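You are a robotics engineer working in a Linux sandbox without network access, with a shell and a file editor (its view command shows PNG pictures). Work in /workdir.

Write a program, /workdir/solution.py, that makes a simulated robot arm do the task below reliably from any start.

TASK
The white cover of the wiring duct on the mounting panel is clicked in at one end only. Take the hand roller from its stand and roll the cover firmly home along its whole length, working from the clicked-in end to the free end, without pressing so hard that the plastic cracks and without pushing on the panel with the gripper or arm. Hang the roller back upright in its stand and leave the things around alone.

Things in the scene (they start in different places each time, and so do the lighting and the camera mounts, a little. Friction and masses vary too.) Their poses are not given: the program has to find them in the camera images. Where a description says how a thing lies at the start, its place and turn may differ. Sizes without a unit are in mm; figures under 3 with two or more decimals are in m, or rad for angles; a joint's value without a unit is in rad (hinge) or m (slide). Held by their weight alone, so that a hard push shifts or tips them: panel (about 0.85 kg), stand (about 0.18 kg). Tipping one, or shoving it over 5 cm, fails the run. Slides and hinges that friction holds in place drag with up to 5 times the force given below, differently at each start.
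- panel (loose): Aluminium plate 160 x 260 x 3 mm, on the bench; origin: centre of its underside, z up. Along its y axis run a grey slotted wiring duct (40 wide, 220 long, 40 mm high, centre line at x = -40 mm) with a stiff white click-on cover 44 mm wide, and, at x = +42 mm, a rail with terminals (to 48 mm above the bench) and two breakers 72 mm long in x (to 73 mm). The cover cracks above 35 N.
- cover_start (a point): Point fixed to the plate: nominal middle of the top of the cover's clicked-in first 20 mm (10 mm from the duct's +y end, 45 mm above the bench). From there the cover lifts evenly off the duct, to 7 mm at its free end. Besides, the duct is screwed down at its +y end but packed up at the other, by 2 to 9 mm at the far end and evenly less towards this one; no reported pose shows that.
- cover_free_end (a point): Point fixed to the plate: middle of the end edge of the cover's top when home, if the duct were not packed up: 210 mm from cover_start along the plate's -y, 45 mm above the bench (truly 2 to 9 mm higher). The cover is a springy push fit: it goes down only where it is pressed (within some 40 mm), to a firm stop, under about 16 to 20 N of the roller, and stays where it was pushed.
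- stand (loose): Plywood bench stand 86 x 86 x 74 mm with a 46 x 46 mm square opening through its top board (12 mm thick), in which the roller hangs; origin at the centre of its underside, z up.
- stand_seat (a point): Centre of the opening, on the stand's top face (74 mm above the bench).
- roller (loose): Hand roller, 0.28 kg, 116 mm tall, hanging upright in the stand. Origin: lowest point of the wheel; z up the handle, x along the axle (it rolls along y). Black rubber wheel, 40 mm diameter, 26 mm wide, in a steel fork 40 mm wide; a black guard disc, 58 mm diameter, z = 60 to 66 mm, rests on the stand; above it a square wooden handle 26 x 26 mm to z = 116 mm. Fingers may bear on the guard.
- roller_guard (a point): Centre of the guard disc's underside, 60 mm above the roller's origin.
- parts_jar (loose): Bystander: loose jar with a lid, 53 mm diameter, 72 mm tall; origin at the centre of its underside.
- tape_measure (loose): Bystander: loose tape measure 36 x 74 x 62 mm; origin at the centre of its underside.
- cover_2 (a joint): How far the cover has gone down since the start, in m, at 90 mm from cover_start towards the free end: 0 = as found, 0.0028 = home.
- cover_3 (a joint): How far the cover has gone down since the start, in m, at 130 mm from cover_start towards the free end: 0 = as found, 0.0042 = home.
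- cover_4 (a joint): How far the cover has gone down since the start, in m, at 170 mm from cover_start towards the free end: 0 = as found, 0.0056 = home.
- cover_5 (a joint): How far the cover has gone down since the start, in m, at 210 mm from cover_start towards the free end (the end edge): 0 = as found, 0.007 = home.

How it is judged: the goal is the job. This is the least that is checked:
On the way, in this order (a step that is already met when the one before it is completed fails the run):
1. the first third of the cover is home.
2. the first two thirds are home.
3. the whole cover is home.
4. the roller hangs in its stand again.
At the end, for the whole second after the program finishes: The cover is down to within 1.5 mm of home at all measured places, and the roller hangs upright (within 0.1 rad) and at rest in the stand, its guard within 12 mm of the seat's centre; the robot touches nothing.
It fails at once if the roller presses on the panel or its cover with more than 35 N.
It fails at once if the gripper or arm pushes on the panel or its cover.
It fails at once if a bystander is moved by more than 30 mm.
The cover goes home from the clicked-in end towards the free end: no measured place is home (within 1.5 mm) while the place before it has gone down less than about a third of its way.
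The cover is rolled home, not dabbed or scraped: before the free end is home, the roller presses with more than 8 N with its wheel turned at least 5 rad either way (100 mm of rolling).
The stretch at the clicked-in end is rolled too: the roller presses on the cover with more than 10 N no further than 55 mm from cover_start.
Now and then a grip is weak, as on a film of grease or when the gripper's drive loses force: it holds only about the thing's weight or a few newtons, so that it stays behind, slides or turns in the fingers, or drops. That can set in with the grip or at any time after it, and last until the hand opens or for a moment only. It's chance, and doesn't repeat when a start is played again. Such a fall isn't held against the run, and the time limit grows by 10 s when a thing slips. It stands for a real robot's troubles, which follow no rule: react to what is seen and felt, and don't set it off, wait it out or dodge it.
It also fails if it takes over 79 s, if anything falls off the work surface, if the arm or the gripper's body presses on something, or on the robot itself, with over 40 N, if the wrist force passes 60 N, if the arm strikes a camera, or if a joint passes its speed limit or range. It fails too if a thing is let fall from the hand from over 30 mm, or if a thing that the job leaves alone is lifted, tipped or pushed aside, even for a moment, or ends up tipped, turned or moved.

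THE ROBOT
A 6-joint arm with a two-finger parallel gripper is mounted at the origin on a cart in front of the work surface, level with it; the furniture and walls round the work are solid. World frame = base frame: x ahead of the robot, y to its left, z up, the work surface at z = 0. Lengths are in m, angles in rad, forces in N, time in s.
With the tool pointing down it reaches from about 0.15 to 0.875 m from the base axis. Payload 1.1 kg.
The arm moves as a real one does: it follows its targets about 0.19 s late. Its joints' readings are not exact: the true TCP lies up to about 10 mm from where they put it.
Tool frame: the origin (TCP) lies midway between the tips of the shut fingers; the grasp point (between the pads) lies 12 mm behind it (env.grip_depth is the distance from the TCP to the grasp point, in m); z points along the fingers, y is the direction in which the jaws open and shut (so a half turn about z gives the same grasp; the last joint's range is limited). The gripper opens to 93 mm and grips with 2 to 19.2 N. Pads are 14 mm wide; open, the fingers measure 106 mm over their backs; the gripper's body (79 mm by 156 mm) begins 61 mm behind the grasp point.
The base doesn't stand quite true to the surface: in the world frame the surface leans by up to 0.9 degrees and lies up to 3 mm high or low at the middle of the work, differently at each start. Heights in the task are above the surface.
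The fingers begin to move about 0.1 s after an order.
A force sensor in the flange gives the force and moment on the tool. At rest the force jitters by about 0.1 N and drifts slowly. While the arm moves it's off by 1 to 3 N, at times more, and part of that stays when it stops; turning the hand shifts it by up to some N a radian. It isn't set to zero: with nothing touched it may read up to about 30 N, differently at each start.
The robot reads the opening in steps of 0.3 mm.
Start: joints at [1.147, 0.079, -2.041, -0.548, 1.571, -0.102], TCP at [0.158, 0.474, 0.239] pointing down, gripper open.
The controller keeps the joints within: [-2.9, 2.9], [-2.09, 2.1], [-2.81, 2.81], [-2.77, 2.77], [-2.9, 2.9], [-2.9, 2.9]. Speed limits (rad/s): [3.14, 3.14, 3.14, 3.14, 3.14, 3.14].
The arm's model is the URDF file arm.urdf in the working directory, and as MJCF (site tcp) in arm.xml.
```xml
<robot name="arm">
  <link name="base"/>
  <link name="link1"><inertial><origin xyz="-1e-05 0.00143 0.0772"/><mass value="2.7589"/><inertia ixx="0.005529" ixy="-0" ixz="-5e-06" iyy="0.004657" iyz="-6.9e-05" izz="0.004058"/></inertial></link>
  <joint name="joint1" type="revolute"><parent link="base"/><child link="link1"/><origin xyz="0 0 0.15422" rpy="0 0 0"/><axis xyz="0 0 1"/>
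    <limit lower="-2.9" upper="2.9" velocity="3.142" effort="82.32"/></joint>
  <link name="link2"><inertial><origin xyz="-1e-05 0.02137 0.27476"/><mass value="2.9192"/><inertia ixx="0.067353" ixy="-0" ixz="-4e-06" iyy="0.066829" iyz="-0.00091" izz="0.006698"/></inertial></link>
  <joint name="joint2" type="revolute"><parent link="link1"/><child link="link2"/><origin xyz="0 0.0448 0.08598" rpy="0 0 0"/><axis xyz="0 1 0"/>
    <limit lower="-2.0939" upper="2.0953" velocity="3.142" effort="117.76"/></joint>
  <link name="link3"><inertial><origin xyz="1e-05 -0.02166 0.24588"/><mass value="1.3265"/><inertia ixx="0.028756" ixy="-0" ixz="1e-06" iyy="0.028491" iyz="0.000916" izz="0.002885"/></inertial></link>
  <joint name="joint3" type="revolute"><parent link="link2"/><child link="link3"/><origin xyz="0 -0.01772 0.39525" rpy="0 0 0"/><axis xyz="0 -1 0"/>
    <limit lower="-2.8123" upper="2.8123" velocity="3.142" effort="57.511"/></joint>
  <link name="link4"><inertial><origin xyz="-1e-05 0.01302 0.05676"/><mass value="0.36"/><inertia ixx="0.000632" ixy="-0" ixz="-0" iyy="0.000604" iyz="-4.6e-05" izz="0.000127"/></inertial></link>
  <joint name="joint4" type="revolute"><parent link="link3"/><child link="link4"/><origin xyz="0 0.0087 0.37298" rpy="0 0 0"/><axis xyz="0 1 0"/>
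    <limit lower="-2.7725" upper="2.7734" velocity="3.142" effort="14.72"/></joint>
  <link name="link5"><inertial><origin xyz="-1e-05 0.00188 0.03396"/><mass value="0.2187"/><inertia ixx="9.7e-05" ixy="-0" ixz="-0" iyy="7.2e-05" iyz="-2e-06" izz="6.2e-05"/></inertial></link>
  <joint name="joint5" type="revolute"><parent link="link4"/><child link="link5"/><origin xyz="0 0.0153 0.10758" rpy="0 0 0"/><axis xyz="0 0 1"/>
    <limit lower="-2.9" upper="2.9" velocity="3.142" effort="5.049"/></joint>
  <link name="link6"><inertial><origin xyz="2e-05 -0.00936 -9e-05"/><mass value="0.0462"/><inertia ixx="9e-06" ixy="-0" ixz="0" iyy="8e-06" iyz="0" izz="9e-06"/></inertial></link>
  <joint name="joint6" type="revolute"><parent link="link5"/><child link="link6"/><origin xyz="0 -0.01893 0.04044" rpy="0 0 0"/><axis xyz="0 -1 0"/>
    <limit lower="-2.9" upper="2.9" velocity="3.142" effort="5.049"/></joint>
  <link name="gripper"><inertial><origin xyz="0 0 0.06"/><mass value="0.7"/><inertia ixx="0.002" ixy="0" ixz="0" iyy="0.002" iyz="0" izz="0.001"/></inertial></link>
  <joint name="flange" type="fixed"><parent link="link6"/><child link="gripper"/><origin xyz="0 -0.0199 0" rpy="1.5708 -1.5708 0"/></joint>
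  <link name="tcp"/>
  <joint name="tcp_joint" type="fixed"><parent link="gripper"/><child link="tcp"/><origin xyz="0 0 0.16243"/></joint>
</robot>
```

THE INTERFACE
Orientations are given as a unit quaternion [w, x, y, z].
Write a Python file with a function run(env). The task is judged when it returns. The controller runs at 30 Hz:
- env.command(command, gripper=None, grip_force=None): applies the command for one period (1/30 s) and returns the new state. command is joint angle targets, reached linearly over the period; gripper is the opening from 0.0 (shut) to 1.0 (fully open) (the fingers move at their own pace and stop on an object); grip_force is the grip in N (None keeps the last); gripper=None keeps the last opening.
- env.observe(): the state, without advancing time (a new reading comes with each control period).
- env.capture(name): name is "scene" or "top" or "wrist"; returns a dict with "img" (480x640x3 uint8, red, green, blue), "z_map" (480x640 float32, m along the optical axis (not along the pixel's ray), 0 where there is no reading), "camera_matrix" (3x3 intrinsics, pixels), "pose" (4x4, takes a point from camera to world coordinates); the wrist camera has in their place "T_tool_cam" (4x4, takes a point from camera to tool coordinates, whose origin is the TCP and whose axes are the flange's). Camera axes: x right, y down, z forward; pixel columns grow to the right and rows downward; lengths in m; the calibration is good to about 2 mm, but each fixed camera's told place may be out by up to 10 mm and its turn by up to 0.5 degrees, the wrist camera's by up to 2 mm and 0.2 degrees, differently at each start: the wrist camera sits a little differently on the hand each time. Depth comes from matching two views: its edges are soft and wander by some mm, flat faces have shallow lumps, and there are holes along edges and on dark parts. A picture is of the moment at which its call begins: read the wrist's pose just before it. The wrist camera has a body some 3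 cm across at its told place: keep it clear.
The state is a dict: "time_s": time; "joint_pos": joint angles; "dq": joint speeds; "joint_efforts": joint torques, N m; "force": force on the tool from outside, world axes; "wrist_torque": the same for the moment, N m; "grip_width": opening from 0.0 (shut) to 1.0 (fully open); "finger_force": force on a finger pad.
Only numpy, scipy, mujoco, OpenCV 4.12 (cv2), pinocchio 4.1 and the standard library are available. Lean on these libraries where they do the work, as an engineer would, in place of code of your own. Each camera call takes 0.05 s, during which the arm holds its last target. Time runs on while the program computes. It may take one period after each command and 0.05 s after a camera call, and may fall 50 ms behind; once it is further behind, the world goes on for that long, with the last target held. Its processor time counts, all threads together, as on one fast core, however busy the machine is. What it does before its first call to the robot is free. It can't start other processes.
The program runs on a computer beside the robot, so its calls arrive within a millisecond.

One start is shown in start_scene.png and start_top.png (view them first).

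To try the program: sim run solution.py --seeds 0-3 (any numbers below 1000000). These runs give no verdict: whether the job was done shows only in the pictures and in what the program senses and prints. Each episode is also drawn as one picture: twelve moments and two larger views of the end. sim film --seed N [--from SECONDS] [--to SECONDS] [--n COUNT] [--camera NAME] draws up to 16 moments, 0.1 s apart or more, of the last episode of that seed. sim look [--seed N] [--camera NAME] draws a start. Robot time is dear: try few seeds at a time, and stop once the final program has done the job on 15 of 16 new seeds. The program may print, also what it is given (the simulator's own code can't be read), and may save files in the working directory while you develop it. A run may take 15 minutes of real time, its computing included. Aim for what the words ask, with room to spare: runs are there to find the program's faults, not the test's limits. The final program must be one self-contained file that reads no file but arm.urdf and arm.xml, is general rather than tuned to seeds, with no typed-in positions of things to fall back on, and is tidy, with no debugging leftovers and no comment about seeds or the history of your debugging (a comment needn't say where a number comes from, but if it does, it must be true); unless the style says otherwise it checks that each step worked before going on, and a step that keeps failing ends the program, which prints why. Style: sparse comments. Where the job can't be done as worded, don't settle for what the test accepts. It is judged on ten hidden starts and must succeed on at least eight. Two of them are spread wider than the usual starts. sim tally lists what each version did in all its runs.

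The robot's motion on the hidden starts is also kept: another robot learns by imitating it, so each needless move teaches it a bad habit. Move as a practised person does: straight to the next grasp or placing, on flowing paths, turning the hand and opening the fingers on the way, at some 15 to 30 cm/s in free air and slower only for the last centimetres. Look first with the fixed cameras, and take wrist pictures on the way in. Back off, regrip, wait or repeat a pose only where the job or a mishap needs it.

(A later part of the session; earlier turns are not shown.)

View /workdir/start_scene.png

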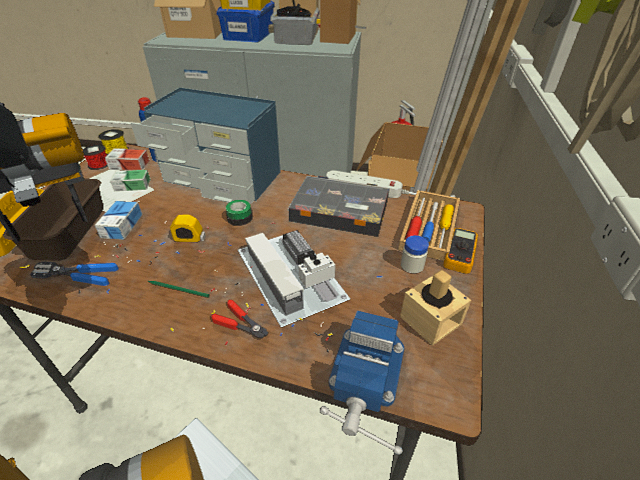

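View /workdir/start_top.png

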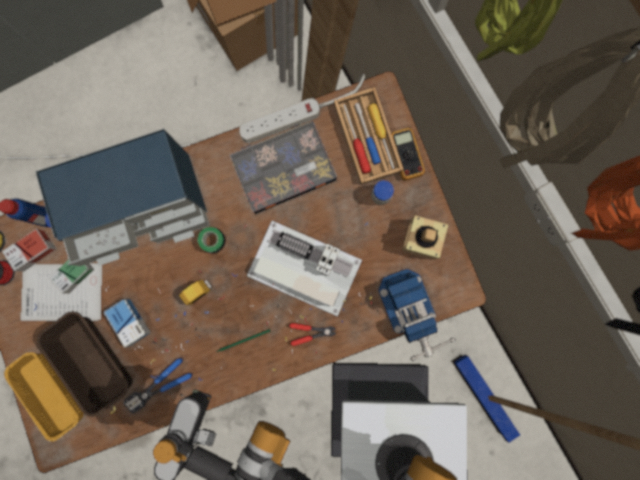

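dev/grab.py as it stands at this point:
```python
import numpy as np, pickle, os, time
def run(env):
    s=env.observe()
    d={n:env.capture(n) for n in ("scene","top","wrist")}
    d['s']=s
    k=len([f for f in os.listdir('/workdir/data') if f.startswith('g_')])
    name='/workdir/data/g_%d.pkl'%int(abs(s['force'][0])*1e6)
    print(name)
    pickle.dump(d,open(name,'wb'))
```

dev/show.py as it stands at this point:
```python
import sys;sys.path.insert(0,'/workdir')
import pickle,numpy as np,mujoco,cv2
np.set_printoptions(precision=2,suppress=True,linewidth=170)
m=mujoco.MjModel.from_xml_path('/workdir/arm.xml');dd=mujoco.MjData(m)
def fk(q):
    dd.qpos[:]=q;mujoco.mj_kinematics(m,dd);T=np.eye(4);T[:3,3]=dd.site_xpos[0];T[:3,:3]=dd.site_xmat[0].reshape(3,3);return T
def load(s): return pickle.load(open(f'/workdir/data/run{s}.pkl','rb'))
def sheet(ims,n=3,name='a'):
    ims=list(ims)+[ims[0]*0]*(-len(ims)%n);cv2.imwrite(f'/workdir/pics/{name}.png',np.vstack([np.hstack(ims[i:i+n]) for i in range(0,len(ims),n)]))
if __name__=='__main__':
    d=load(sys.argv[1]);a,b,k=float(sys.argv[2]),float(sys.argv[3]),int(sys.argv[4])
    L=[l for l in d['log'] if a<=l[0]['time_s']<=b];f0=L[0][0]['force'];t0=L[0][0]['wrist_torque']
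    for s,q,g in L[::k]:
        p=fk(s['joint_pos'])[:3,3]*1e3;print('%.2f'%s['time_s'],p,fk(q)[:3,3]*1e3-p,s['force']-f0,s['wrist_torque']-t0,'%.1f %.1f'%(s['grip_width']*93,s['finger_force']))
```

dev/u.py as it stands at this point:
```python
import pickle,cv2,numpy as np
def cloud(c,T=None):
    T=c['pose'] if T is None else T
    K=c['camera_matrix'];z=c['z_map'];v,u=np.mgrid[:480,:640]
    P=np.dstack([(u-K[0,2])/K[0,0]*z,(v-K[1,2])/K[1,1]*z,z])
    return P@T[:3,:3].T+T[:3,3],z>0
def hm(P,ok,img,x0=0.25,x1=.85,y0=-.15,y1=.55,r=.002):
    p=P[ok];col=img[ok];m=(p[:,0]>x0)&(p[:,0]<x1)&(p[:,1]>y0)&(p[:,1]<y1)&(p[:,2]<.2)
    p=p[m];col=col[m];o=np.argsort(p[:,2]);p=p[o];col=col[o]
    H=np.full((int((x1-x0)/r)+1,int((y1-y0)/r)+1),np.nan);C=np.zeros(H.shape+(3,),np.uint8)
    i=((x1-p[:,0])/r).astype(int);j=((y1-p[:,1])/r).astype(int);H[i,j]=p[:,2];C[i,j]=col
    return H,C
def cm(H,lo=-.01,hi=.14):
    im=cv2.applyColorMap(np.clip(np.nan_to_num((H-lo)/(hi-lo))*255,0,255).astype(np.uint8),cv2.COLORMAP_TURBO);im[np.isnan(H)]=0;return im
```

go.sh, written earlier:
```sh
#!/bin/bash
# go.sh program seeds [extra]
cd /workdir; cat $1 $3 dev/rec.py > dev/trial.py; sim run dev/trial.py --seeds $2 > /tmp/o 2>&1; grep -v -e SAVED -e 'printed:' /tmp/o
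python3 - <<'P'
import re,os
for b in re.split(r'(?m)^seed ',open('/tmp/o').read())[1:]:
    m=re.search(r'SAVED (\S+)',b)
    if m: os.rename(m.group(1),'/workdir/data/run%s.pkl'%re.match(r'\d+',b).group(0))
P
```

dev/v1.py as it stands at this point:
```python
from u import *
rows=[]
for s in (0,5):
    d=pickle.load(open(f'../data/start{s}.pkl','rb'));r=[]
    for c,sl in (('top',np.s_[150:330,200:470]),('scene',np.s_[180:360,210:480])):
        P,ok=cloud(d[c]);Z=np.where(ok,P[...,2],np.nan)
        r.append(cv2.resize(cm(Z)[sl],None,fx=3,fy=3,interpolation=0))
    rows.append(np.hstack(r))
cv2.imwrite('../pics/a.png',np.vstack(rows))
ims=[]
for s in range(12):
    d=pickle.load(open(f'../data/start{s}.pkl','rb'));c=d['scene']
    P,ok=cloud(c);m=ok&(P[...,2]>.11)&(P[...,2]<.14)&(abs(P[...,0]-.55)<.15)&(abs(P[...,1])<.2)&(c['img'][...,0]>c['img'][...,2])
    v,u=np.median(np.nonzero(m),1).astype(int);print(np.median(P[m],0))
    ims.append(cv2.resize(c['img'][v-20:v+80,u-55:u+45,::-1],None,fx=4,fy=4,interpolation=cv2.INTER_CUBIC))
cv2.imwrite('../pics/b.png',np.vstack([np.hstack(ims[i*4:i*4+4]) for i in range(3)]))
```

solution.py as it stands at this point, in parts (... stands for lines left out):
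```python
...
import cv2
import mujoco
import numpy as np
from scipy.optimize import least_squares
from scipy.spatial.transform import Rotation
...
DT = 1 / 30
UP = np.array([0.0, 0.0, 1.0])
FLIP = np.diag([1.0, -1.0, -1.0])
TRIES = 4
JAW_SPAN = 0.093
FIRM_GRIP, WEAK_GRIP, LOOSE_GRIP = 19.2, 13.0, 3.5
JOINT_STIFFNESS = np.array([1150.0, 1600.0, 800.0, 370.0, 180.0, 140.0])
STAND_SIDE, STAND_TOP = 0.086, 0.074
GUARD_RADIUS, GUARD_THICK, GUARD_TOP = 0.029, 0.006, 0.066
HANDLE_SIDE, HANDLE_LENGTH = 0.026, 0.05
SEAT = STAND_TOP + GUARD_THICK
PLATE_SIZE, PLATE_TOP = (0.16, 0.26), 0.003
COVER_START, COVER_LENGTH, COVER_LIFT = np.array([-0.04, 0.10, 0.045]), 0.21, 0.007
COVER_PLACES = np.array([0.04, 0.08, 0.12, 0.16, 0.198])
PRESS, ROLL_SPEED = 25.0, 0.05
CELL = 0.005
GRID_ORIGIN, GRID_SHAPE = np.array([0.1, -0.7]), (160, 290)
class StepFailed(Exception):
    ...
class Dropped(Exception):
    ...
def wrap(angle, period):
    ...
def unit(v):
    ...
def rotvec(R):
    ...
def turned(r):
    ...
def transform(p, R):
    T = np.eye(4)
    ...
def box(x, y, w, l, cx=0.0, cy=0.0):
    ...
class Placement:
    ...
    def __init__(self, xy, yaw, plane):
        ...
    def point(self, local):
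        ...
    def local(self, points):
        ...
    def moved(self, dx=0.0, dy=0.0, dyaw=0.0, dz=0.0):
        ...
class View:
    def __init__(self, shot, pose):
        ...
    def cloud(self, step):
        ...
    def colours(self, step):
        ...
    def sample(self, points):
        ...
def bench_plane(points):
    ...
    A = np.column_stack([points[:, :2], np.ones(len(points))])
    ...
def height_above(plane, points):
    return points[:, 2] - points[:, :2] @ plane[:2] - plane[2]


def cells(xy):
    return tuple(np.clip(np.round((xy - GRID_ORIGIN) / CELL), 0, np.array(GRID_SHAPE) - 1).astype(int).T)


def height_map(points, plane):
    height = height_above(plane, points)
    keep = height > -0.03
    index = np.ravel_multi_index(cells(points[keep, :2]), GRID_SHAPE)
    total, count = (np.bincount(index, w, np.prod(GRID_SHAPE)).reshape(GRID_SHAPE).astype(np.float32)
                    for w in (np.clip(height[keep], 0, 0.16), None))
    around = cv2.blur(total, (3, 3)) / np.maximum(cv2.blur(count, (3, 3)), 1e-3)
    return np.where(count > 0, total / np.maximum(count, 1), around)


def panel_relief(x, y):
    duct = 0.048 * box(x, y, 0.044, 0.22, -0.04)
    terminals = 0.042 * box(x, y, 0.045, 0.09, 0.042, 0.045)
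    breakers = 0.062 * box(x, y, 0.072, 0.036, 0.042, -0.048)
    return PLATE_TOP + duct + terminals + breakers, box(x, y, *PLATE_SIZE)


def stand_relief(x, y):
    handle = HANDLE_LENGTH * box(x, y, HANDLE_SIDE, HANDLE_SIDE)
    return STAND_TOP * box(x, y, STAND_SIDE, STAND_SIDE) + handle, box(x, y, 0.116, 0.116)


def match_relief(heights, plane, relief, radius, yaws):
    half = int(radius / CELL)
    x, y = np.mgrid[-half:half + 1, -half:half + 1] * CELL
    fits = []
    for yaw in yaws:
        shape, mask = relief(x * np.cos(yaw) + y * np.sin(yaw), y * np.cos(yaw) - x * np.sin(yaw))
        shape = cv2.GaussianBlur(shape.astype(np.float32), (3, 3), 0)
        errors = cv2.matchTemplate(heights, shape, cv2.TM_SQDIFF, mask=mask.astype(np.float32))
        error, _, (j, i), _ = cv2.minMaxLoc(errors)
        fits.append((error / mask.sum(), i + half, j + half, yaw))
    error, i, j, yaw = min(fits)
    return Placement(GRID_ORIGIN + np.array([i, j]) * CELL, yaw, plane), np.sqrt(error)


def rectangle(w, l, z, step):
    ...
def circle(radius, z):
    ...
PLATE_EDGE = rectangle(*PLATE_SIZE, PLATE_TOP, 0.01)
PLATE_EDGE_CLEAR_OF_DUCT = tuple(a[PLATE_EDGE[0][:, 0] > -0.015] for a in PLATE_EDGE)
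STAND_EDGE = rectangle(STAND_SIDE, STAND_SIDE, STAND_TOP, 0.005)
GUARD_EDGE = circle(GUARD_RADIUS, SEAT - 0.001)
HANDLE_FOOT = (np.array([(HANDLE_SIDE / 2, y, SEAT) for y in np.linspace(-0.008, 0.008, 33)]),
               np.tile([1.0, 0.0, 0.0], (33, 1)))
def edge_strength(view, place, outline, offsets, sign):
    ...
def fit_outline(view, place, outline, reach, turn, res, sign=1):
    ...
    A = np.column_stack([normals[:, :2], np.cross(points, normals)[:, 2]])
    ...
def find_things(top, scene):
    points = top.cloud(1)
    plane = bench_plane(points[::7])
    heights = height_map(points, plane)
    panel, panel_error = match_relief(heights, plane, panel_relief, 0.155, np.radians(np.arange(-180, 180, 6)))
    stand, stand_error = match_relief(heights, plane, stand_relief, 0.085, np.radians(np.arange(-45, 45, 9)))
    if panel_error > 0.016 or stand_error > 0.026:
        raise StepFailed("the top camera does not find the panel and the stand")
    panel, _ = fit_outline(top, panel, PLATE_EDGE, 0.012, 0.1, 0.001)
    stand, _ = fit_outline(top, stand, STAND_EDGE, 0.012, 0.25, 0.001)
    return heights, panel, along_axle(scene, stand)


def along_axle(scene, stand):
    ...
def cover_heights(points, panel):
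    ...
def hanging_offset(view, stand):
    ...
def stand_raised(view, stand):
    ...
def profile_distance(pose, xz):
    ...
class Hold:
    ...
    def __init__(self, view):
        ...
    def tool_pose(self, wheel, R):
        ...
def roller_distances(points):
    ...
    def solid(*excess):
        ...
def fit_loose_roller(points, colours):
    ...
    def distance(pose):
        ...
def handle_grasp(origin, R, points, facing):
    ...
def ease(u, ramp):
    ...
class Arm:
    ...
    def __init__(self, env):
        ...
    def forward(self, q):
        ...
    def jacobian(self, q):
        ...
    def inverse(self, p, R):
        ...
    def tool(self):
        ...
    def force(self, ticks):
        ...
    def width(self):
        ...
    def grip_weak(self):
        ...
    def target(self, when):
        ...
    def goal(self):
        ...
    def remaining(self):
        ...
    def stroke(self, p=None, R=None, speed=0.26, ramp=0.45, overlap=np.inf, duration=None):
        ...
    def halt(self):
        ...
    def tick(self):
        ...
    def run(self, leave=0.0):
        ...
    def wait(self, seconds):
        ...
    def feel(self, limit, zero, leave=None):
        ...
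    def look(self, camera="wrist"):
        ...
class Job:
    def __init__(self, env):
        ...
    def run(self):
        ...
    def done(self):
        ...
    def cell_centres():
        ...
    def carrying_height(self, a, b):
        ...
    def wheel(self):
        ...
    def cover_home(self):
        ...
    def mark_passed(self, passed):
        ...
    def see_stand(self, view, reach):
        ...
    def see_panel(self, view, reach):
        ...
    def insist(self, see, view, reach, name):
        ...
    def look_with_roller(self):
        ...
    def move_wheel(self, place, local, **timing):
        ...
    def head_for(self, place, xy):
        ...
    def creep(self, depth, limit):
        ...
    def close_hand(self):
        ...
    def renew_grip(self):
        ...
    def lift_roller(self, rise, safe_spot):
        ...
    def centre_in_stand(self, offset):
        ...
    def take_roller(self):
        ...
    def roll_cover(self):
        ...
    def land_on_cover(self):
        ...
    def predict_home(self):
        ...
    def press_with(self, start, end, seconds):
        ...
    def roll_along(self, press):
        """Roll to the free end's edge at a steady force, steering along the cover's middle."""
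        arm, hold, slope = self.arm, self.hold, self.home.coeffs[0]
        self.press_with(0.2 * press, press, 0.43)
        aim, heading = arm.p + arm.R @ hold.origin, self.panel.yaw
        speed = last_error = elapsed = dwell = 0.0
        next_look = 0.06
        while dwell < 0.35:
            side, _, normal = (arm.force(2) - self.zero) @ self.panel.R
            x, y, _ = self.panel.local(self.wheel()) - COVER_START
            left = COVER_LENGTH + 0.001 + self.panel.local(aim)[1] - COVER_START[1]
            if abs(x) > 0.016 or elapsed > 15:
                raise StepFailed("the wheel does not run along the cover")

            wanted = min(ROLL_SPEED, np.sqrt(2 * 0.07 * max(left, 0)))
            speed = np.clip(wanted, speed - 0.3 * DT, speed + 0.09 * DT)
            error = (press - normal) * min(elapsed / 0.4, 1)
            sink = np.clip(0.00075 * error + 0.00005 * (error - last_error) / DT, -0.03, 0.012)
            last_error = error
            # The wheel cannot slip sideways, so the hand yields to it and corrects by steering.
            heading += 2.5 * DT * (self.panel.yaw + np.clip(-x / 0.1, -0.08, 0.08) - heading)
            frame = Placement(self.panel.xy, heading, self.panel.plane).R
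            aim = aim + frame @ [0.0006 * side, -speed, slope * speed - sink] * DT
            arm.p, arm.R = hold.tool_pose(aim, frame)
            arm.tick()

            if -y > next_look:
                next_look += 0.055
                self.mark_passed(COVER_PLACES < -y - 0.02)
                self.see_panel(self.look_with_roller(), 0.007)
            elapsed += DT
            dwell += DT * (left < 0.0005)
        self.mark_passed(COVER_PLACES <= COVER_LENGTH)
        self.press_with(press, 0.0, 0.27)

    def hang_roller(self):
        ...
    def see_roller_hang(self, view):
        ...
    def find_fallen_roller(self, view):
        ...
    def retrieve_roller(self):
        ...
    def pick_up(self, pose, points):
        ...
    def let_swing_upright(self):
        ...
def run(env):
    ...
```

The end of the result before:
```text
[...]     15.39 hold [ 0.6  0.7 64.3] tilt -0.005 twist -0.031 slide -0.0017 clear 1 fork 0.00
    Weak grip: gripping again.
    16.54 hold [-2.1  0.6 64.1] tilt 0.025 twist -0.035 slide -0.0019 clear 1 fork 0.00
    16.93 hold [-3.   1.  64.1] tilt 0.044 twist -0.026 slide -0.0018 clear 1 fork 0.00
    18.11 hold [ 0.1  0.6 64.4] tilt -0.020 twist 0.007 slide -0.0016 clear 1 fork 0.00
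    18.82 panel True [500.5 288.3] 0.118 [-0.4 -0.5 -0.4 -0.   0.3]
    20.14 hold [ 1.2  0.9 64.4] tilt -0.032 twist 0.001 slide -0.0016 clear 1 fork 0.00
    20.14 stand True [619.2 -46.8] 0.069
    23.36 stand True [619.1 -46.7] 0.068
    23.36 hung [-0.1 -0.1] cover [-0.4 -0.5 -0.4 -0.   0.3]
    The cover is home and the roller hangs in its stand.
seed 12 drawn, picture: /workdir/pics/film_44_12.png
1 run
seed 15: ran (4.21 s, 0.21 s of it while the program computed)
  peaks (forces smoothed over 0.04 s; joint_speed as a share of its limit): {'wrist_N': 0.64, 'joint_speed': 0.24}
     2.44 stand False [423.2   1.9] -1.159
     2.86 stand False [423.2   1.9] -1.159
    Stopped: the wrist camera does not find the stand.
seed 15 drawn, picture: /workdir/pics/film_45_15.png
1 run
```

```bash
cd /workdir; rm -f data/fly*; sim run dev/grab.py --seeds 15-50 > /tmp/o; python3 - <<'E'
import re,os
t=open('/tmp/o').read()
for s,n in re.findall(r'seed (\d+):.*?(/workdir/data/g_\d+.pkl)',t,re.S): os.rename(n,f'/workdir/data/start{s}.pkl')
E
cd dev; cat > v10.py <<'E'
from show import *
from solution import *
from u import cm
ims=[]
for k in range(15,51):
    d=pickle.load(open(f'../data/start{k}.pkl','rb'));top=View(d['top'],d['top']['pose'])
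    pts=top.cloud(1);pl=bench_plane(pts[::7]);H=height_map(pts,pl)
    p,pe=match_relief(H,pl,panel_relief,.155,np.radians(np.arange(-180,180,6)));s,se=match_relief(H,pl,stand_relief,.085,np.radians(np.arange(-45,45,9)))
    print(k,p.xy,'%.2f %.4f'%(p.yaw,pe),s.xy,'%.2f %.4f'%(s.yaw,se))
    im=d['top']['img'][140:350,220:490,::-1].copy();cv2.putText(im,str(k),(3,15),0,.5,(255,255,255));ims.append(im)
    if k==15: cv2.imwrite('../pics/b.png',cv2.resize(cm(H)[::-1,::-1][30:130,70:200],None,fx=6,fy=6,interpolation=0))
sheet(ims,6)
E
python3 v10.py
```

View /workdir/pics/a.png

View /workdir/pics/b.png

```text
15 [0.48 0.28] -0.10 0.0080 [0.65 0.05] 0.00 0.0152
16 [0.47 0.29] -0.21 0.0078 [ 0.6  -0.05] -0.79 0.0160
17 [0.51 0.28] 0.10 0.0076 [0.56 0.08] 0.47 0.0121
18 [0.53 0.27] 0.00 0.0081 [ 0.64 -0.01] -0.16 0.0153
19 [0.51 0.31] 0.00 0.0091 [0.61 0.08] 0.31 0.0130
20 [0.46 0.25] 0.10 0.0091 [ 0.63 -0.05] 0.16 0.0157
21 [0.47 0.34] 0.42 0.0081 [0.64 0.03] 0.47 0.0116
22 [0.48 0.24] 0.00 0.0087 [0.64 0.01] -0.47 0.0153
23 [0.47 0.25] 0.10 0.0089 [0.43 0.  ] 0.31 0.0165
24 [0.45 0.29] 0.10 0.0086 [ 0.56 -0.04] -0.31 0.0136
25 [0.48 0.29] 0.10 0.0083 [0.58 0.02] 0.00 0.0143
26 [0.53 0.29] 0.52 0.0081 [0.42 0.01] 0.31 0.0158
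27 [0.49 0.29] 0.00 0.0084 [0.59 0.03] -0.31 0.0138
28 [0.51 0.3 ] 0.10 0.0084 [0.65 0.03] -0.16 0.0152
29 [0.51 0.28] 0.10 0.0078 [0.58 0.05] -0.47 0.0110
30 [0.46 0.24] -0.10 0.0078 [ 0.59 -0.06] -0.31 0.0140
31 [0.54 0.31] 0.21 0.0088 [ 0.47 -0.13] 0.47 0.0102
32 [0.53 0.25] -0.10 0.0083 [0.6  0.03] -0.31 0.0152
33 [0.54 0.31] 0.21 0.0079 [0.65 0.06] 0.16 0.0117
34 [0.47 0.23] 0.00 0.0078 [ 0.66 -0.05] 0.16 0.0166
35 [0.5 0.3] 0.42 0.0087 [0.58 0.05] 0.16 0.0145
36 [0.48 0.29] 0.10 0.0080 [ 0.6  -0.03] 0.16 0.0132
37 [0.52 0.28] 0.52 0.0078 [0.58 0.07] -0.16 0.0127
38 [0.46 0.24] 0.10 0.0076 [ 0.63 -0.04] -0.16 0.0156
39 [0.47 0.33] 0.31 0.0087 [0.63 0.02] 0.31 0.0109
40 [0.45 0.3 ] -0.21 0.0078 [ 0.59 -0.07] -0.16 0.0118
41 [0.54 0.19] 0.42 0.0078 [ 0.55 -0.07] -0.31 0.0128
42 [0.57 0.24] 0.42 0.0078 [ 0.6  -0.03] -0.47 0.0119
43 [0.49 0.26] 0.31 0.0086 [ 0.59 -0.07] -0.16 0.0146
44 [0.48 0.3 ] 0.31 0.0075 [ 0.6  -0.01] 0.47 0.0138
45 [0.47 0.32] 0.31 0.0073 [0.59 0.02] -0.16 0.0137
46 [0.49 0.23] -0.10 0.0086 [0.44 0.  ] 0.47 0.0164
47 [0.53 0.25] 0.31 0.0091 [0.66 0.  ] 0.16 0.0124
48 [0.53 0.29] 0.00 0.0090 [0.6  0.01] 0.63 0.0124
49 [0.48 0.32] 0.00 0.0086 [0.62 0.06] -0.16 0.0123
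50 [0.47 0.27] 0.21 0.0083 [ 0.57 -0.01] 0.00 0.0127
```

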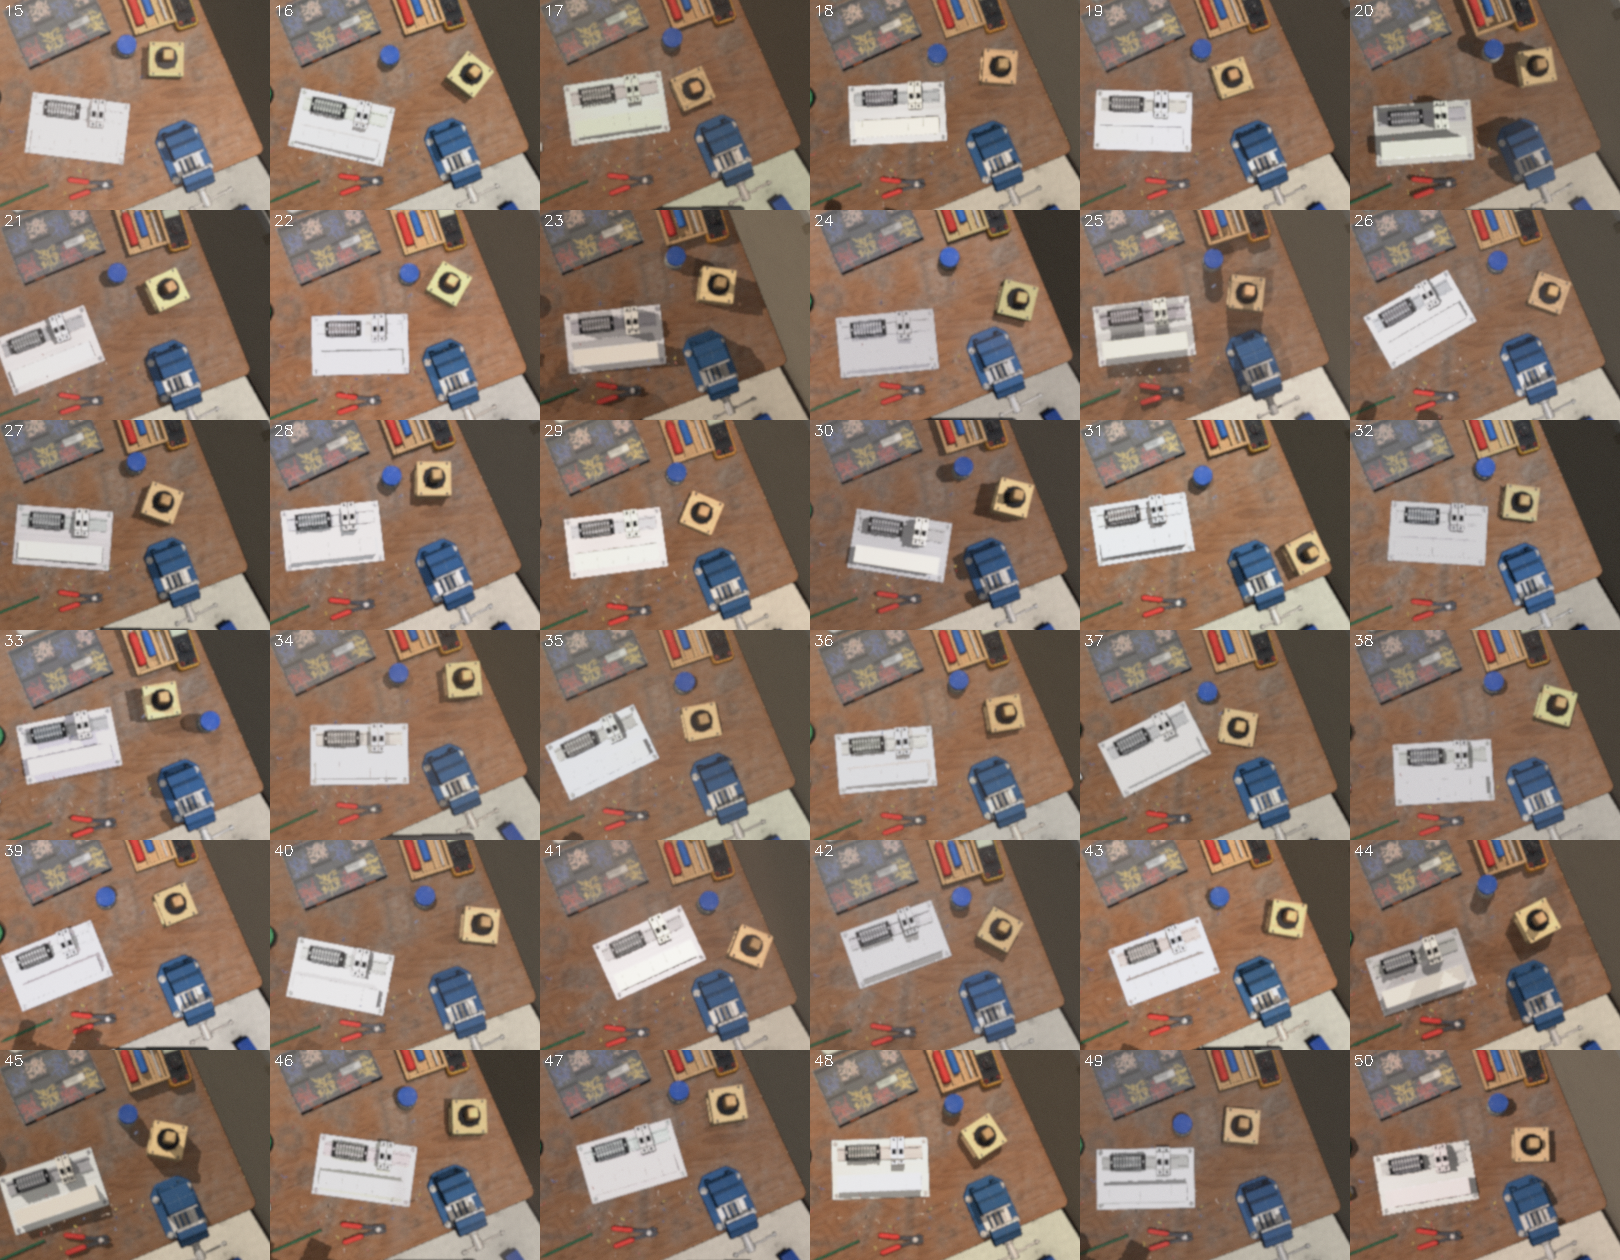

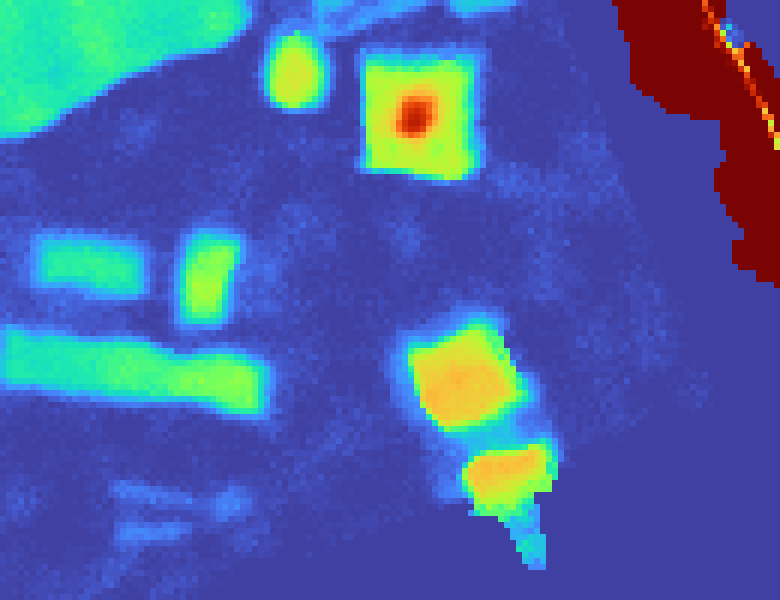

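```bash
cd /workdir; python3 - <<'E'
s=open('solution.py').read()
def rep(a,b):
    global s
    assert s.count(a)==1,(s.count(a),a); s=s.replace(a,b)
def between(a,b,new):
    global s
    i=s.index(a);j=s.index(b,i);s=s[:i]+new+s[j:]
between("def height_map","def panel_relief",'''def bench_map(points, values):
    """Mean of the values in each grid cell; empty cells take their neighbours'."""
    index = np.ravel_multi_index(cells(points[:, :2]), GRID_SHAPE)
    total, count = (np.bincount(index, w, np.prod(GRID_SHAPE)).reshape(GRID_SHAPE).astype(np.float32)
                    for w in (values, None))
    around = cv2.blur(total, (3, 3)) / np.maximum(cv2.blur(count, (3, 3)), 1e-3)
    return np.where(count > 0, total / np.maximum(count, 1), around)


''')
rep("def match_relief(heights, plane, relief, radius, yaws):","def match_relief(heights, allowed, plane, relief, radius, yaws):")
rep("cv2.minMaxLoc(errors)\n","cv2.minMaxLoc(errors + 1e3 * ~allowed[half:-half, half:-half])\n")
between("    points = top.cloud(1)\n","    return heights, panel",'''    points, colours = top.cloud(1), top.colours(1)
    plane = bench_plane(points[::7])
    height = height_above(plane, points)
    on_bench = height > -0.03
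    points, (red, _, blue) = points[on_bench], colours[on_bench].T
    heights = bench_map(points, np.clip(height[on_bench], 0, 0.16))
    warmth = cv2.blur(bench_map(points, (red - blue) / (red + blue + 20)), (13, 13))
    wooden = (warmth > 0.04) & (cv2.dilate(heights, np.ones((5, 5), np.uint8)) > SEAT + 0.02)

    panel, panel_error = match_relief(heights, heights < 0.08, plane, panel_relief, 0.155,
                                      np.radians(np.arange(-180, 180, 6)))
    stand, stand_error = match_relief(heights, wooden, plane, stand_relief, 0.085, np.radians(np.arange(-45, 45, 15)))
    if panel_error > 0.016 or stand_error > 0.028:
        raise StepFailed("the top camera does not find the panel and the stand")
    panel, _ = fit_outline(top, panel, PLATE_EDGE, 0.012, 0.1, 0.001)
    stand, _ = max((fit_outline(top, stand.moved(dyaw=turn), STAND_EDGE, 0.014, 0.15, 0.001)
                    for turn in (0, -0.26, 0.26, -0.52, 0.52, 0.78)), key=lambda fit: fit[1])
''')
rep('''            left = COVER_LENGTH + 0.001 + self.panel.local(aim)[1] - COVER_START[1]
''','''            left = COVER_LENGTH - 0.0015 + self.panel.local(aim)[1] - COVER_START[1]
            short = -y < COVER_LENGTH - 0.0055 and left > -0.004
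''')
rep("            wanted = min(ROLL_SPEED, np.sqrt(2 * 0.07 * max(left, 0)))\n","            wanted = np.clip(np.sqrt(2 * 0.07 * max(left, 0)), 0.004 * short, ROLL_SPEED)\n")
rep("dwell += DT * (left < 0.0005)","dwell += DT * (wanted == 0)")
rep("while dwell < 0.35","while dwell < 0.3")
rep('''        self.press_with(press, 0.0, 0.27)
''','''        # The hand leads the wheel; left there, it would push the wheel over the edge as the load goes.
        lead = (aim - self.wheel()) @ frame[:, 1]
        arm.stroke(arm.p - lead * frame[:, 1], duration=0.25)
        self.press_with(press, 0.0, 0.27)
''')
rep("self.press_with(0.2 * press, press, 0.43)","self.press_with(0.2 * press, 0.92 * press, 0.43)")
rep("self.press_with(press, 0.0, 0.27)","self.press_with(0.92 * press, 0.0, 0.27)")
open('solution.py','w').write(s)
E
cd dev; cat > v10.py <<'E'
from show import *
from solution import *
import solution as S,time
from scipy.spatial import cKDTree
mr=S.match_relief;info=[]
def m2(h,al,pl,rel,r,y):
    a,e=mr(h,al,pl,rel,r,y)
    if rel is stand_relief:
        far=np.linalg.norm(Job.cell_centres()-a.xy,axis=2)>.06
        b,e2=mr(h,al&far,pl,rel,r,y);info.append('%.4f next %.4f %s'%(e,e2,b.xy))
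    return a,e
ims=[]
for k in list(range(12))+list(range(15,51)):
    d=pickle.load(open(f'../data/start{k}.pkl','rb'));top=View(d['top'],d['top']['pose']);sc=View(d['scene'],d['scene']['pose'])
    S.match_relief=mr;t=time.time();H,p,s=find_things(top,sc);t=time.time()-t;S.match_relief=m2;find_things(top,sc)
    P=np.vstack([top.cloud(1),sc.cloud(1)]);l=s.local(P);l=l[(l[:,2]>.15)&(l[:,2]<.42)&(P[:,0]>.3)]
    dist=np.hypot(np.maximum(abs(l[:,0]-.03)-.07,0),np.maximum(abs(l[:,1])-.078,0));dist=np.sort(dist)[15]
    print(k,p.xy,'%.2f'%p.yaw,s.xy,'%.2f'%s.yaw,info[-1],'wall %.3f'%dist,'%.2fs'%t)
    im=d['scene']['img'][...,::-1].copy();c=(s.point([[0,0,.074],[.07,0,.074],[-.043,-.043,.074],[-.043,.043,.074]])-sc.pose[:3,3])@sc.pose[:3,:3];uv=(c[:,:2]/c[:,2:]*sc.focal+sc.centre).astype(int)
    cv2.line(im,uv[0],uv[1],(0,0,255),1);cv2.line(im,uv[2],uv[3],(0,255,0),1);u,v=uv[0];im=cv2.resize(im[v-50:v+60,u-55:u+55],None,fx=2,fy=2);cv2.putText(im,str(k),(3,15),0,.5,(255,255,255));ims.append(im)
sheet(ims,8)
E
python3 v10.py
```

View /workdir/pics/a.png

```text
0 [0.51 0.31] -0.01 [0.6  0.09] 0.61 0.0127 next 0.0496 [ 0.21 -0.5 ] wall 0.161 0.26s
1 [0.52 0.25] 0.41 [ 0.54 -0.09] 0.27 0.0114 next 0.0510 [0.21 0.47] wall 0.024 0.24s
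2 [0.5  0.27] 0.25 [0.58 0.05] 0.04 0.0147 next 0.0517 [0.23 0.46] wall 0.104 0.23s
3 [0.46 0.26] -0.06 [0.64 0.03] 0.21 0.0149 next 0.0517 [ 0.19 -0.52] wall 0.089 0.23s
4 [0.51 0.23] -0.39 [ 0.59 -0.01] 0.58 0.0147 next 0.0504 [0.22 0.46] wall 0.073 0.24s
5 [0.46 0.34] 0.28 [ 0.6  -0.04] -0.48 0.0168 next 0.0514 [0.23 0.45] wall 0.019 0.22s
6 [0.49 0.25] 0.37 [ 0.58 -0.07] 0.35 0.0112 next 0.0507 [0.22 0.45] wall 0.019 0.23s
7 [0.47 0.34] 0.39 [0.58 0.02] 0.55 0.0143 next 0.0518 [0.23 0.46] wall 0.110 0.24s
8 [0.52 0.22] -0.22 [ 0.57 -0.02] -0.22 0.0125 next 0.0518 [0.23 0.45] wall 0.043 0.24s
9 [0.54 0.26] 0.26 [0.6  0.02] -0.23 0.0163 next 0.0494 [0.24 0.46] wall 0.051 0.26s
10 [0.49 0.25] 0.03 [ 0.6  -0.05] 0.01 0.0160 next 0.0504 [0.22 0.46] wall 0.005 0.25s
11 [0.45 0.28] -0.01 [ 0.56 -0.01] 0.24 0.0131 next 0.0479 [ 0.18 -0.51] wall 0.069 0.26s
15 [0.48 0.28] -0.13 [0.64 0.05] -0.05 0.0152 next 0.0498 [ 0.19 -0.51] wall 0.087 0.24s
16 [0.47 0.28] -0.22 [ 0.6  -0.05] -0.69 0.0160 next 0.0512 [0.22 0.44] wall 0.019 0.24s
17 [0.51 0.28] 0.13 [0.55 0.08] 0.40 0.0126 next 0.0510 [ 0.18 -0.51] wall 0.169 0.22s
18 [0.52 0.26] 0.04 [ 0.64 -0.01] -0.07 0.0163 next 0.0499 [0.23 0.45] wall 0.030 0.24s
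19 [0.51 0.31] -0.04 [0.61 0.08] 0.29 0.0137 next 0.0529 [0.22 0.46] wall 0.141 0.26s
20 [0.46 0.25] 0.04 [ 0.63 -0.04] 0.12 0.0157 next 0.0520 [0.22 0.44] wall 0.024 0.25s
21 [0.47 0.34] 0.39 [0.63 0.03] 0.48 0.0120 next 0.0510 [0.23 0.47] wall 0.097 0.25s
22 [0.48 0.24] 0.03 [0.63 0.01] -0.53 0.0159 next 0.0514 [0.22 0.45] wall 0.020 0.26s
23 [0.47 0.25] 0.13 [ 0.61 -0.02] -0.10 0.0175 next 0.0531 [0.23 0.44] wall 0.030 0.25s
24 [0.44 0.29] 0.10 [ 0.55 -0.04] -0.24 0.0136 next 0.0530 [0.22 0.47] wall 0.037 0.25s
25 [0.48 0.29] 0.14 [0.58 0.02] -0.09 0.0143 next 0.0527 [0.22 0.45] wall 0.073 0.25s
26 [0.52 0.29] 0.52 [ 0.58 -0.05] -0.36 0.0177 next 0.0505 [0.21 0.46] wall 0.016 0.25s
27 [0.49 0.29] -0.05 [0.59 0.03] -0.32 0.0152 next 0.0510 [0.23 0.44] wall 0.060 0.24s
28 [0.51 0.3 ] 0.09 [0.64 0.04] -0.01 0.0154 next 0.0547 [0.23 0.46] wall 0.066 0.25s
29 [0.5  0.28] 0.14 [0.58 0.05] -0.39 0.0126 next 0.0515 [0.22 0.45] wall 0.093 0.25s
30 [0.46 0.24] -0.14 [ 0.59 -0.06] -0.19 0.0144 next 0.0540 [0.22 0.44] wall 0.003 0.25s
31 [0.54 0.3 ] 0.17 [ 0.47 -0.12] 0.48 0.0100 next 0.0525 [0.24 0.45] wall 0.075 0.26s
32 [0.52 0.25] -0.07 [0.6  0.03] -0.12 0.0154 next 0.0514 [0.22 0.47] wall 0.065 0.25s
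33 [0.53 0.31] 0.20 [0.64 0.06] 0.15 0.0124 next 0.0494 [ 0.2  -0.51] wall 0.119 0.25s
34 [0.47 0.23] -0.02 [ 0.65 -0.05] 0.06 0.0170 next 0.0525 [0.22 0.44] wall 0.003 0.23s
35 [0.49 0.3 ] 0.45 [0.57 0.05] 0.21 0.0147 next 0.0525 [0.22 0.45] wall 0.127 0.23s
36 [0.48 0.28] 0.09 [ 0.59 -0.02] 0.17 0.0138 next 0.0498 [ 0.18 -0.53] wall 0.046 0.23s
37 [0.52 0.28] 0.48 [0.57 0.07] -0.15 0.0130 next 0.0512 [0.23 0.45] wall 0.112 0.24s
38 [0.46 0.24] 0.06 [ 0.63 -0.04] -0.27 0.0158 next 0.0484 [ 0.19 -0.51] wall 0.000 0.22s
39 [0.47 0.33] 0.37 [0.62 0.02] 0.38 0.0123 next 0.0503 [ 0.2  -0.52] wall 0.098 0.24s
40 [0.45 0.29] -0.18 [ 0.58 -0.06] -0.07 0.0125 next 0.0504 [ 0.18 -0.53] wall 0.000 0.24s
41 [0.53 0.19] 0.43 [ 0.54 -0.07] -0.37 0.0143 next 0.0522 [0.22 0.46] wall 0.035 0.22s
42 [0.56 0.24] 0.37 [ 0.6  -0.03] -0.51 0.0129 next 0.0514 [0.22 0.45] wall 0.029 0.25s
43 [0.48 0.26] 0.34 [ 0.59 -0.06] -0.15 0.0153 next 0.0504 [ 0.18 -0.53] wall 0.000 0.25s
44 [0.48 0.3 ] 0.32 [ 0.6 -0. ] 0.44 0.0144 next 0.0499 [ 0.18 -0.53] wall 0.078 0.24s
45 [0.47 0.32] 0.30 [0.59 0.02] -0.18 0.0139 next 0.0501 [ 0.2  -0.53] wall 0.054 0.24s
46 [0.49 0.23] -0.14 [ 0.62 -0.04] 0.00 0.0179 next 0.0510 [0.23 0.44] wall 0.017 0.24s
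47 [0.52 0.25] 0.25 [0.66 0.  ] 0.13 0.0135 next 0.0463 [ 0.2  -0.51] wall 0.045 0.25s
48 [0.53 0.28] 0.01 [0.6  0.01] 0.54 0.0123 next 0.0512 [0.23 0.45] wall 0.102 0.26s
49 [0.48 0.31] 0.04 [0.62 0.06] -0.03 0.0135 next 0.0511 [0.21 0.48] wall 0.101 0.24s
50 [0.47 0.27] 0.18 [ 0.56 -0.01] 0.05 0.0127 next 0.0501 [0.21 0.45] wall 0.056 0.26s
```

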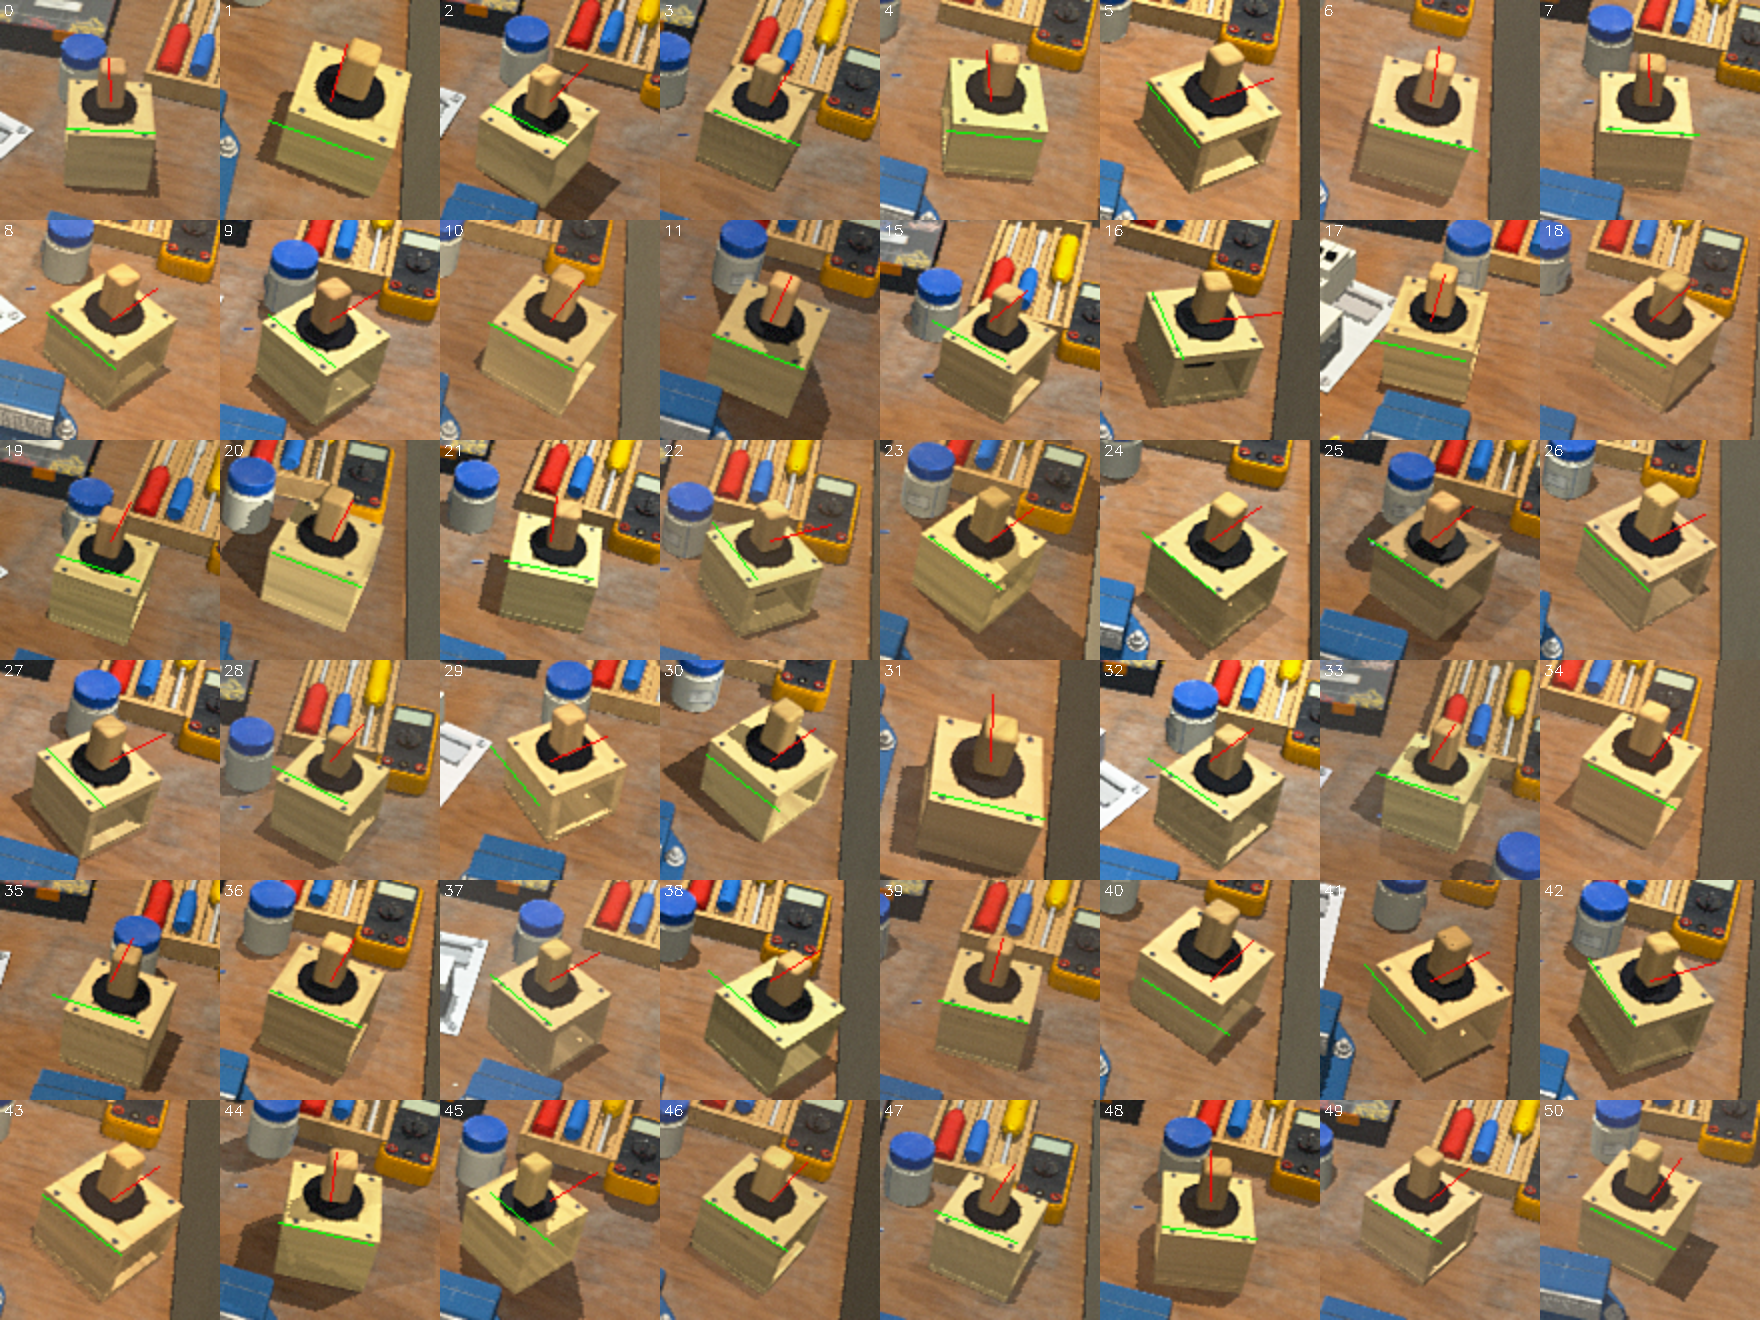

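```bash
cd /workdir/dev; cat > v11.py <<'E'
from show import *
from solution import *
im=np.zeros((700,1400,3),np.uint8)
for k in (38,40):
    d=pickle.load(open(f'../data/start{k}.pkl','rb'))
    for c,col in (('top',(0,255,0)),('scene',(255,255,255))):
        if k==40: continue
        v=View(d[c],d[c]['pose']);P=v.cloud(1);m=(P[:,0]>.35)&(P[:,0]<.8)&(P[:,1]<.1)&(P[:,2]>-.05)&(P[:,2]<.65)
        P=P[m]
        w=P[(P[:,2]>.16)&(P[:,2]<.22)]
        if c=='top': n=np.array([-np.sin(np.radians(30)),np.cos(np.radians(30))])
        for p in P:
            cv2.circle(im,(int((p[:2]@n+.6)*1000),int(660-p[2]*1000)),0,col)
            if p[2]>.15: cv2.circle(im,(int(800+(.1-p[1])*1000),int((.85-p[0])*1000)),0,tuple(int(x) for x in cv2.applyColorMap(np.uint8([[min(255,(p[2]-.15)*500)]]),cv2.COLORMAP_TURBO)[0,0]))
cv2.imwrite('../pics/a.png',im)
E
python3 v11.py; cd ..; dev/go.sh solution.py 38,40,34,31,16 "dev/dbg.py"
```

View /workdir/pics/a.png

```text
seed 38: ran (22.46 s, 0.24 s of it while the program computed)
  peaks (forces smoothed over 0.04 s; joint_speed as a share of its limit): {'wrist_N': 26.75, 'joint_speed': 0.21}
    15.14 rolled [   2.2 -206.7    8.1] min [-1.3  0.7 22.2] max [ 2.9  7.5 29.5] end [ 0.5  2.1 25.6] panel moved [ 0.9 -2.1] 0.001 fork 0.0
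    21.11 hung [1.4 0.1] cover [-0.4 -0.5 -0.1  0.1  0.3]
    The cover is home and the roller hangs in its stand.
seed 40: ran (23.18 s, 0.25 s of it while the program computed)
  peaks (forces smoothed over 0.04 s; joint_speed as a share of its limit): {'wrist_N': 27.21, 'joint_speed': 0.21}
    15.67 rolled [   2.1 -207.2    5.8] min [-0.3  0.  21.8] max [ 3.4  7.3 29.9] end [ 0.1  0.  27.3] panel moved [ 0.4 -3.4] 0.000 fork 0.0
    21.83 hung [0.3 0.6] cover [-0.2 -0.  -0.2  0.1  0.2]
    The cover is home and the roller hangs in its stand.
seed 34: ran (22.59 s, 0.23 s of it while the program computed)
  peaks (forces smoothed over 0.04 s; joint_speed as a share of its limit): {'wrist_N': 26.92, 'joint_speed': 0.21}
    15.22 rolled [   1.2 -207.6    4. ] min [-1.8  0.2 22.3] max [ 1.9  6.4 29.3] end [-0.4  0.2 26.3] panel moved [ 0.2 -3.3] 0.000 fork 0.0
    21.24 hung [-0.  -0.4] cover [-0.4 -0.3 -0.1  0.1  0.6]
    The cover is home and the roller hangs in its stand.
seed 31: ran (23.27 s, 0.21 s of it while the program computed)
  peaks (forces smoothed over 0.04 s; joint_speed as a share of its limit): {'wrist_N': 24.98, 'joint_speed': 0.26}
    15.74 rolled [   0.7 -206.8    5.2] min [-0.9  0.6 22.3] max [ 2.4  6.8 28.1] end [-0.4  2.1 25.7] panel moved [ 0.8 -2.4] 0.000 fork 0.0
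    21.93 hung [-0.   0.1] cover [-0.1  0.2  0.   0.2  0.4]
    The cover is home and the roller hangs in its stand.
seed 16: ran (22.96 s, 0.23 s of it while the program computed)
  peaks (forces smoothed over 0.04 s; joint_speed as a share of its limit): {'wrist_N': 27.03, 'joint_speed': 0.21}
    15.46 rolled [  -6.3 -207.2    4.7] min [-5.5  1.  22.7] max [ 1.2  7.2 29.1] end [-2.9  1.7 25.8] panel moved [ 0.7 -0.8] 0.001 fork 0.0
    21.61 hung [-0.2  0.8] cover [-0.5 -0.5 -0.4 -0.1  0.2]
    The cover is home and the roller hangs in its stand.
seed 16 drawn, picture: /workdir/pics/film_86_16.png
seed 31 drawn, picture: /workdir/pics/film_86_31.png
seed 34 drawn, picture: /workdir/pics/film_86_34.png
seed 38 drawn, picture: /workdir/pics/film_86_38.png
seed 40 drawn, picture: /workdir/pics/film_86_40.png
5 run
```

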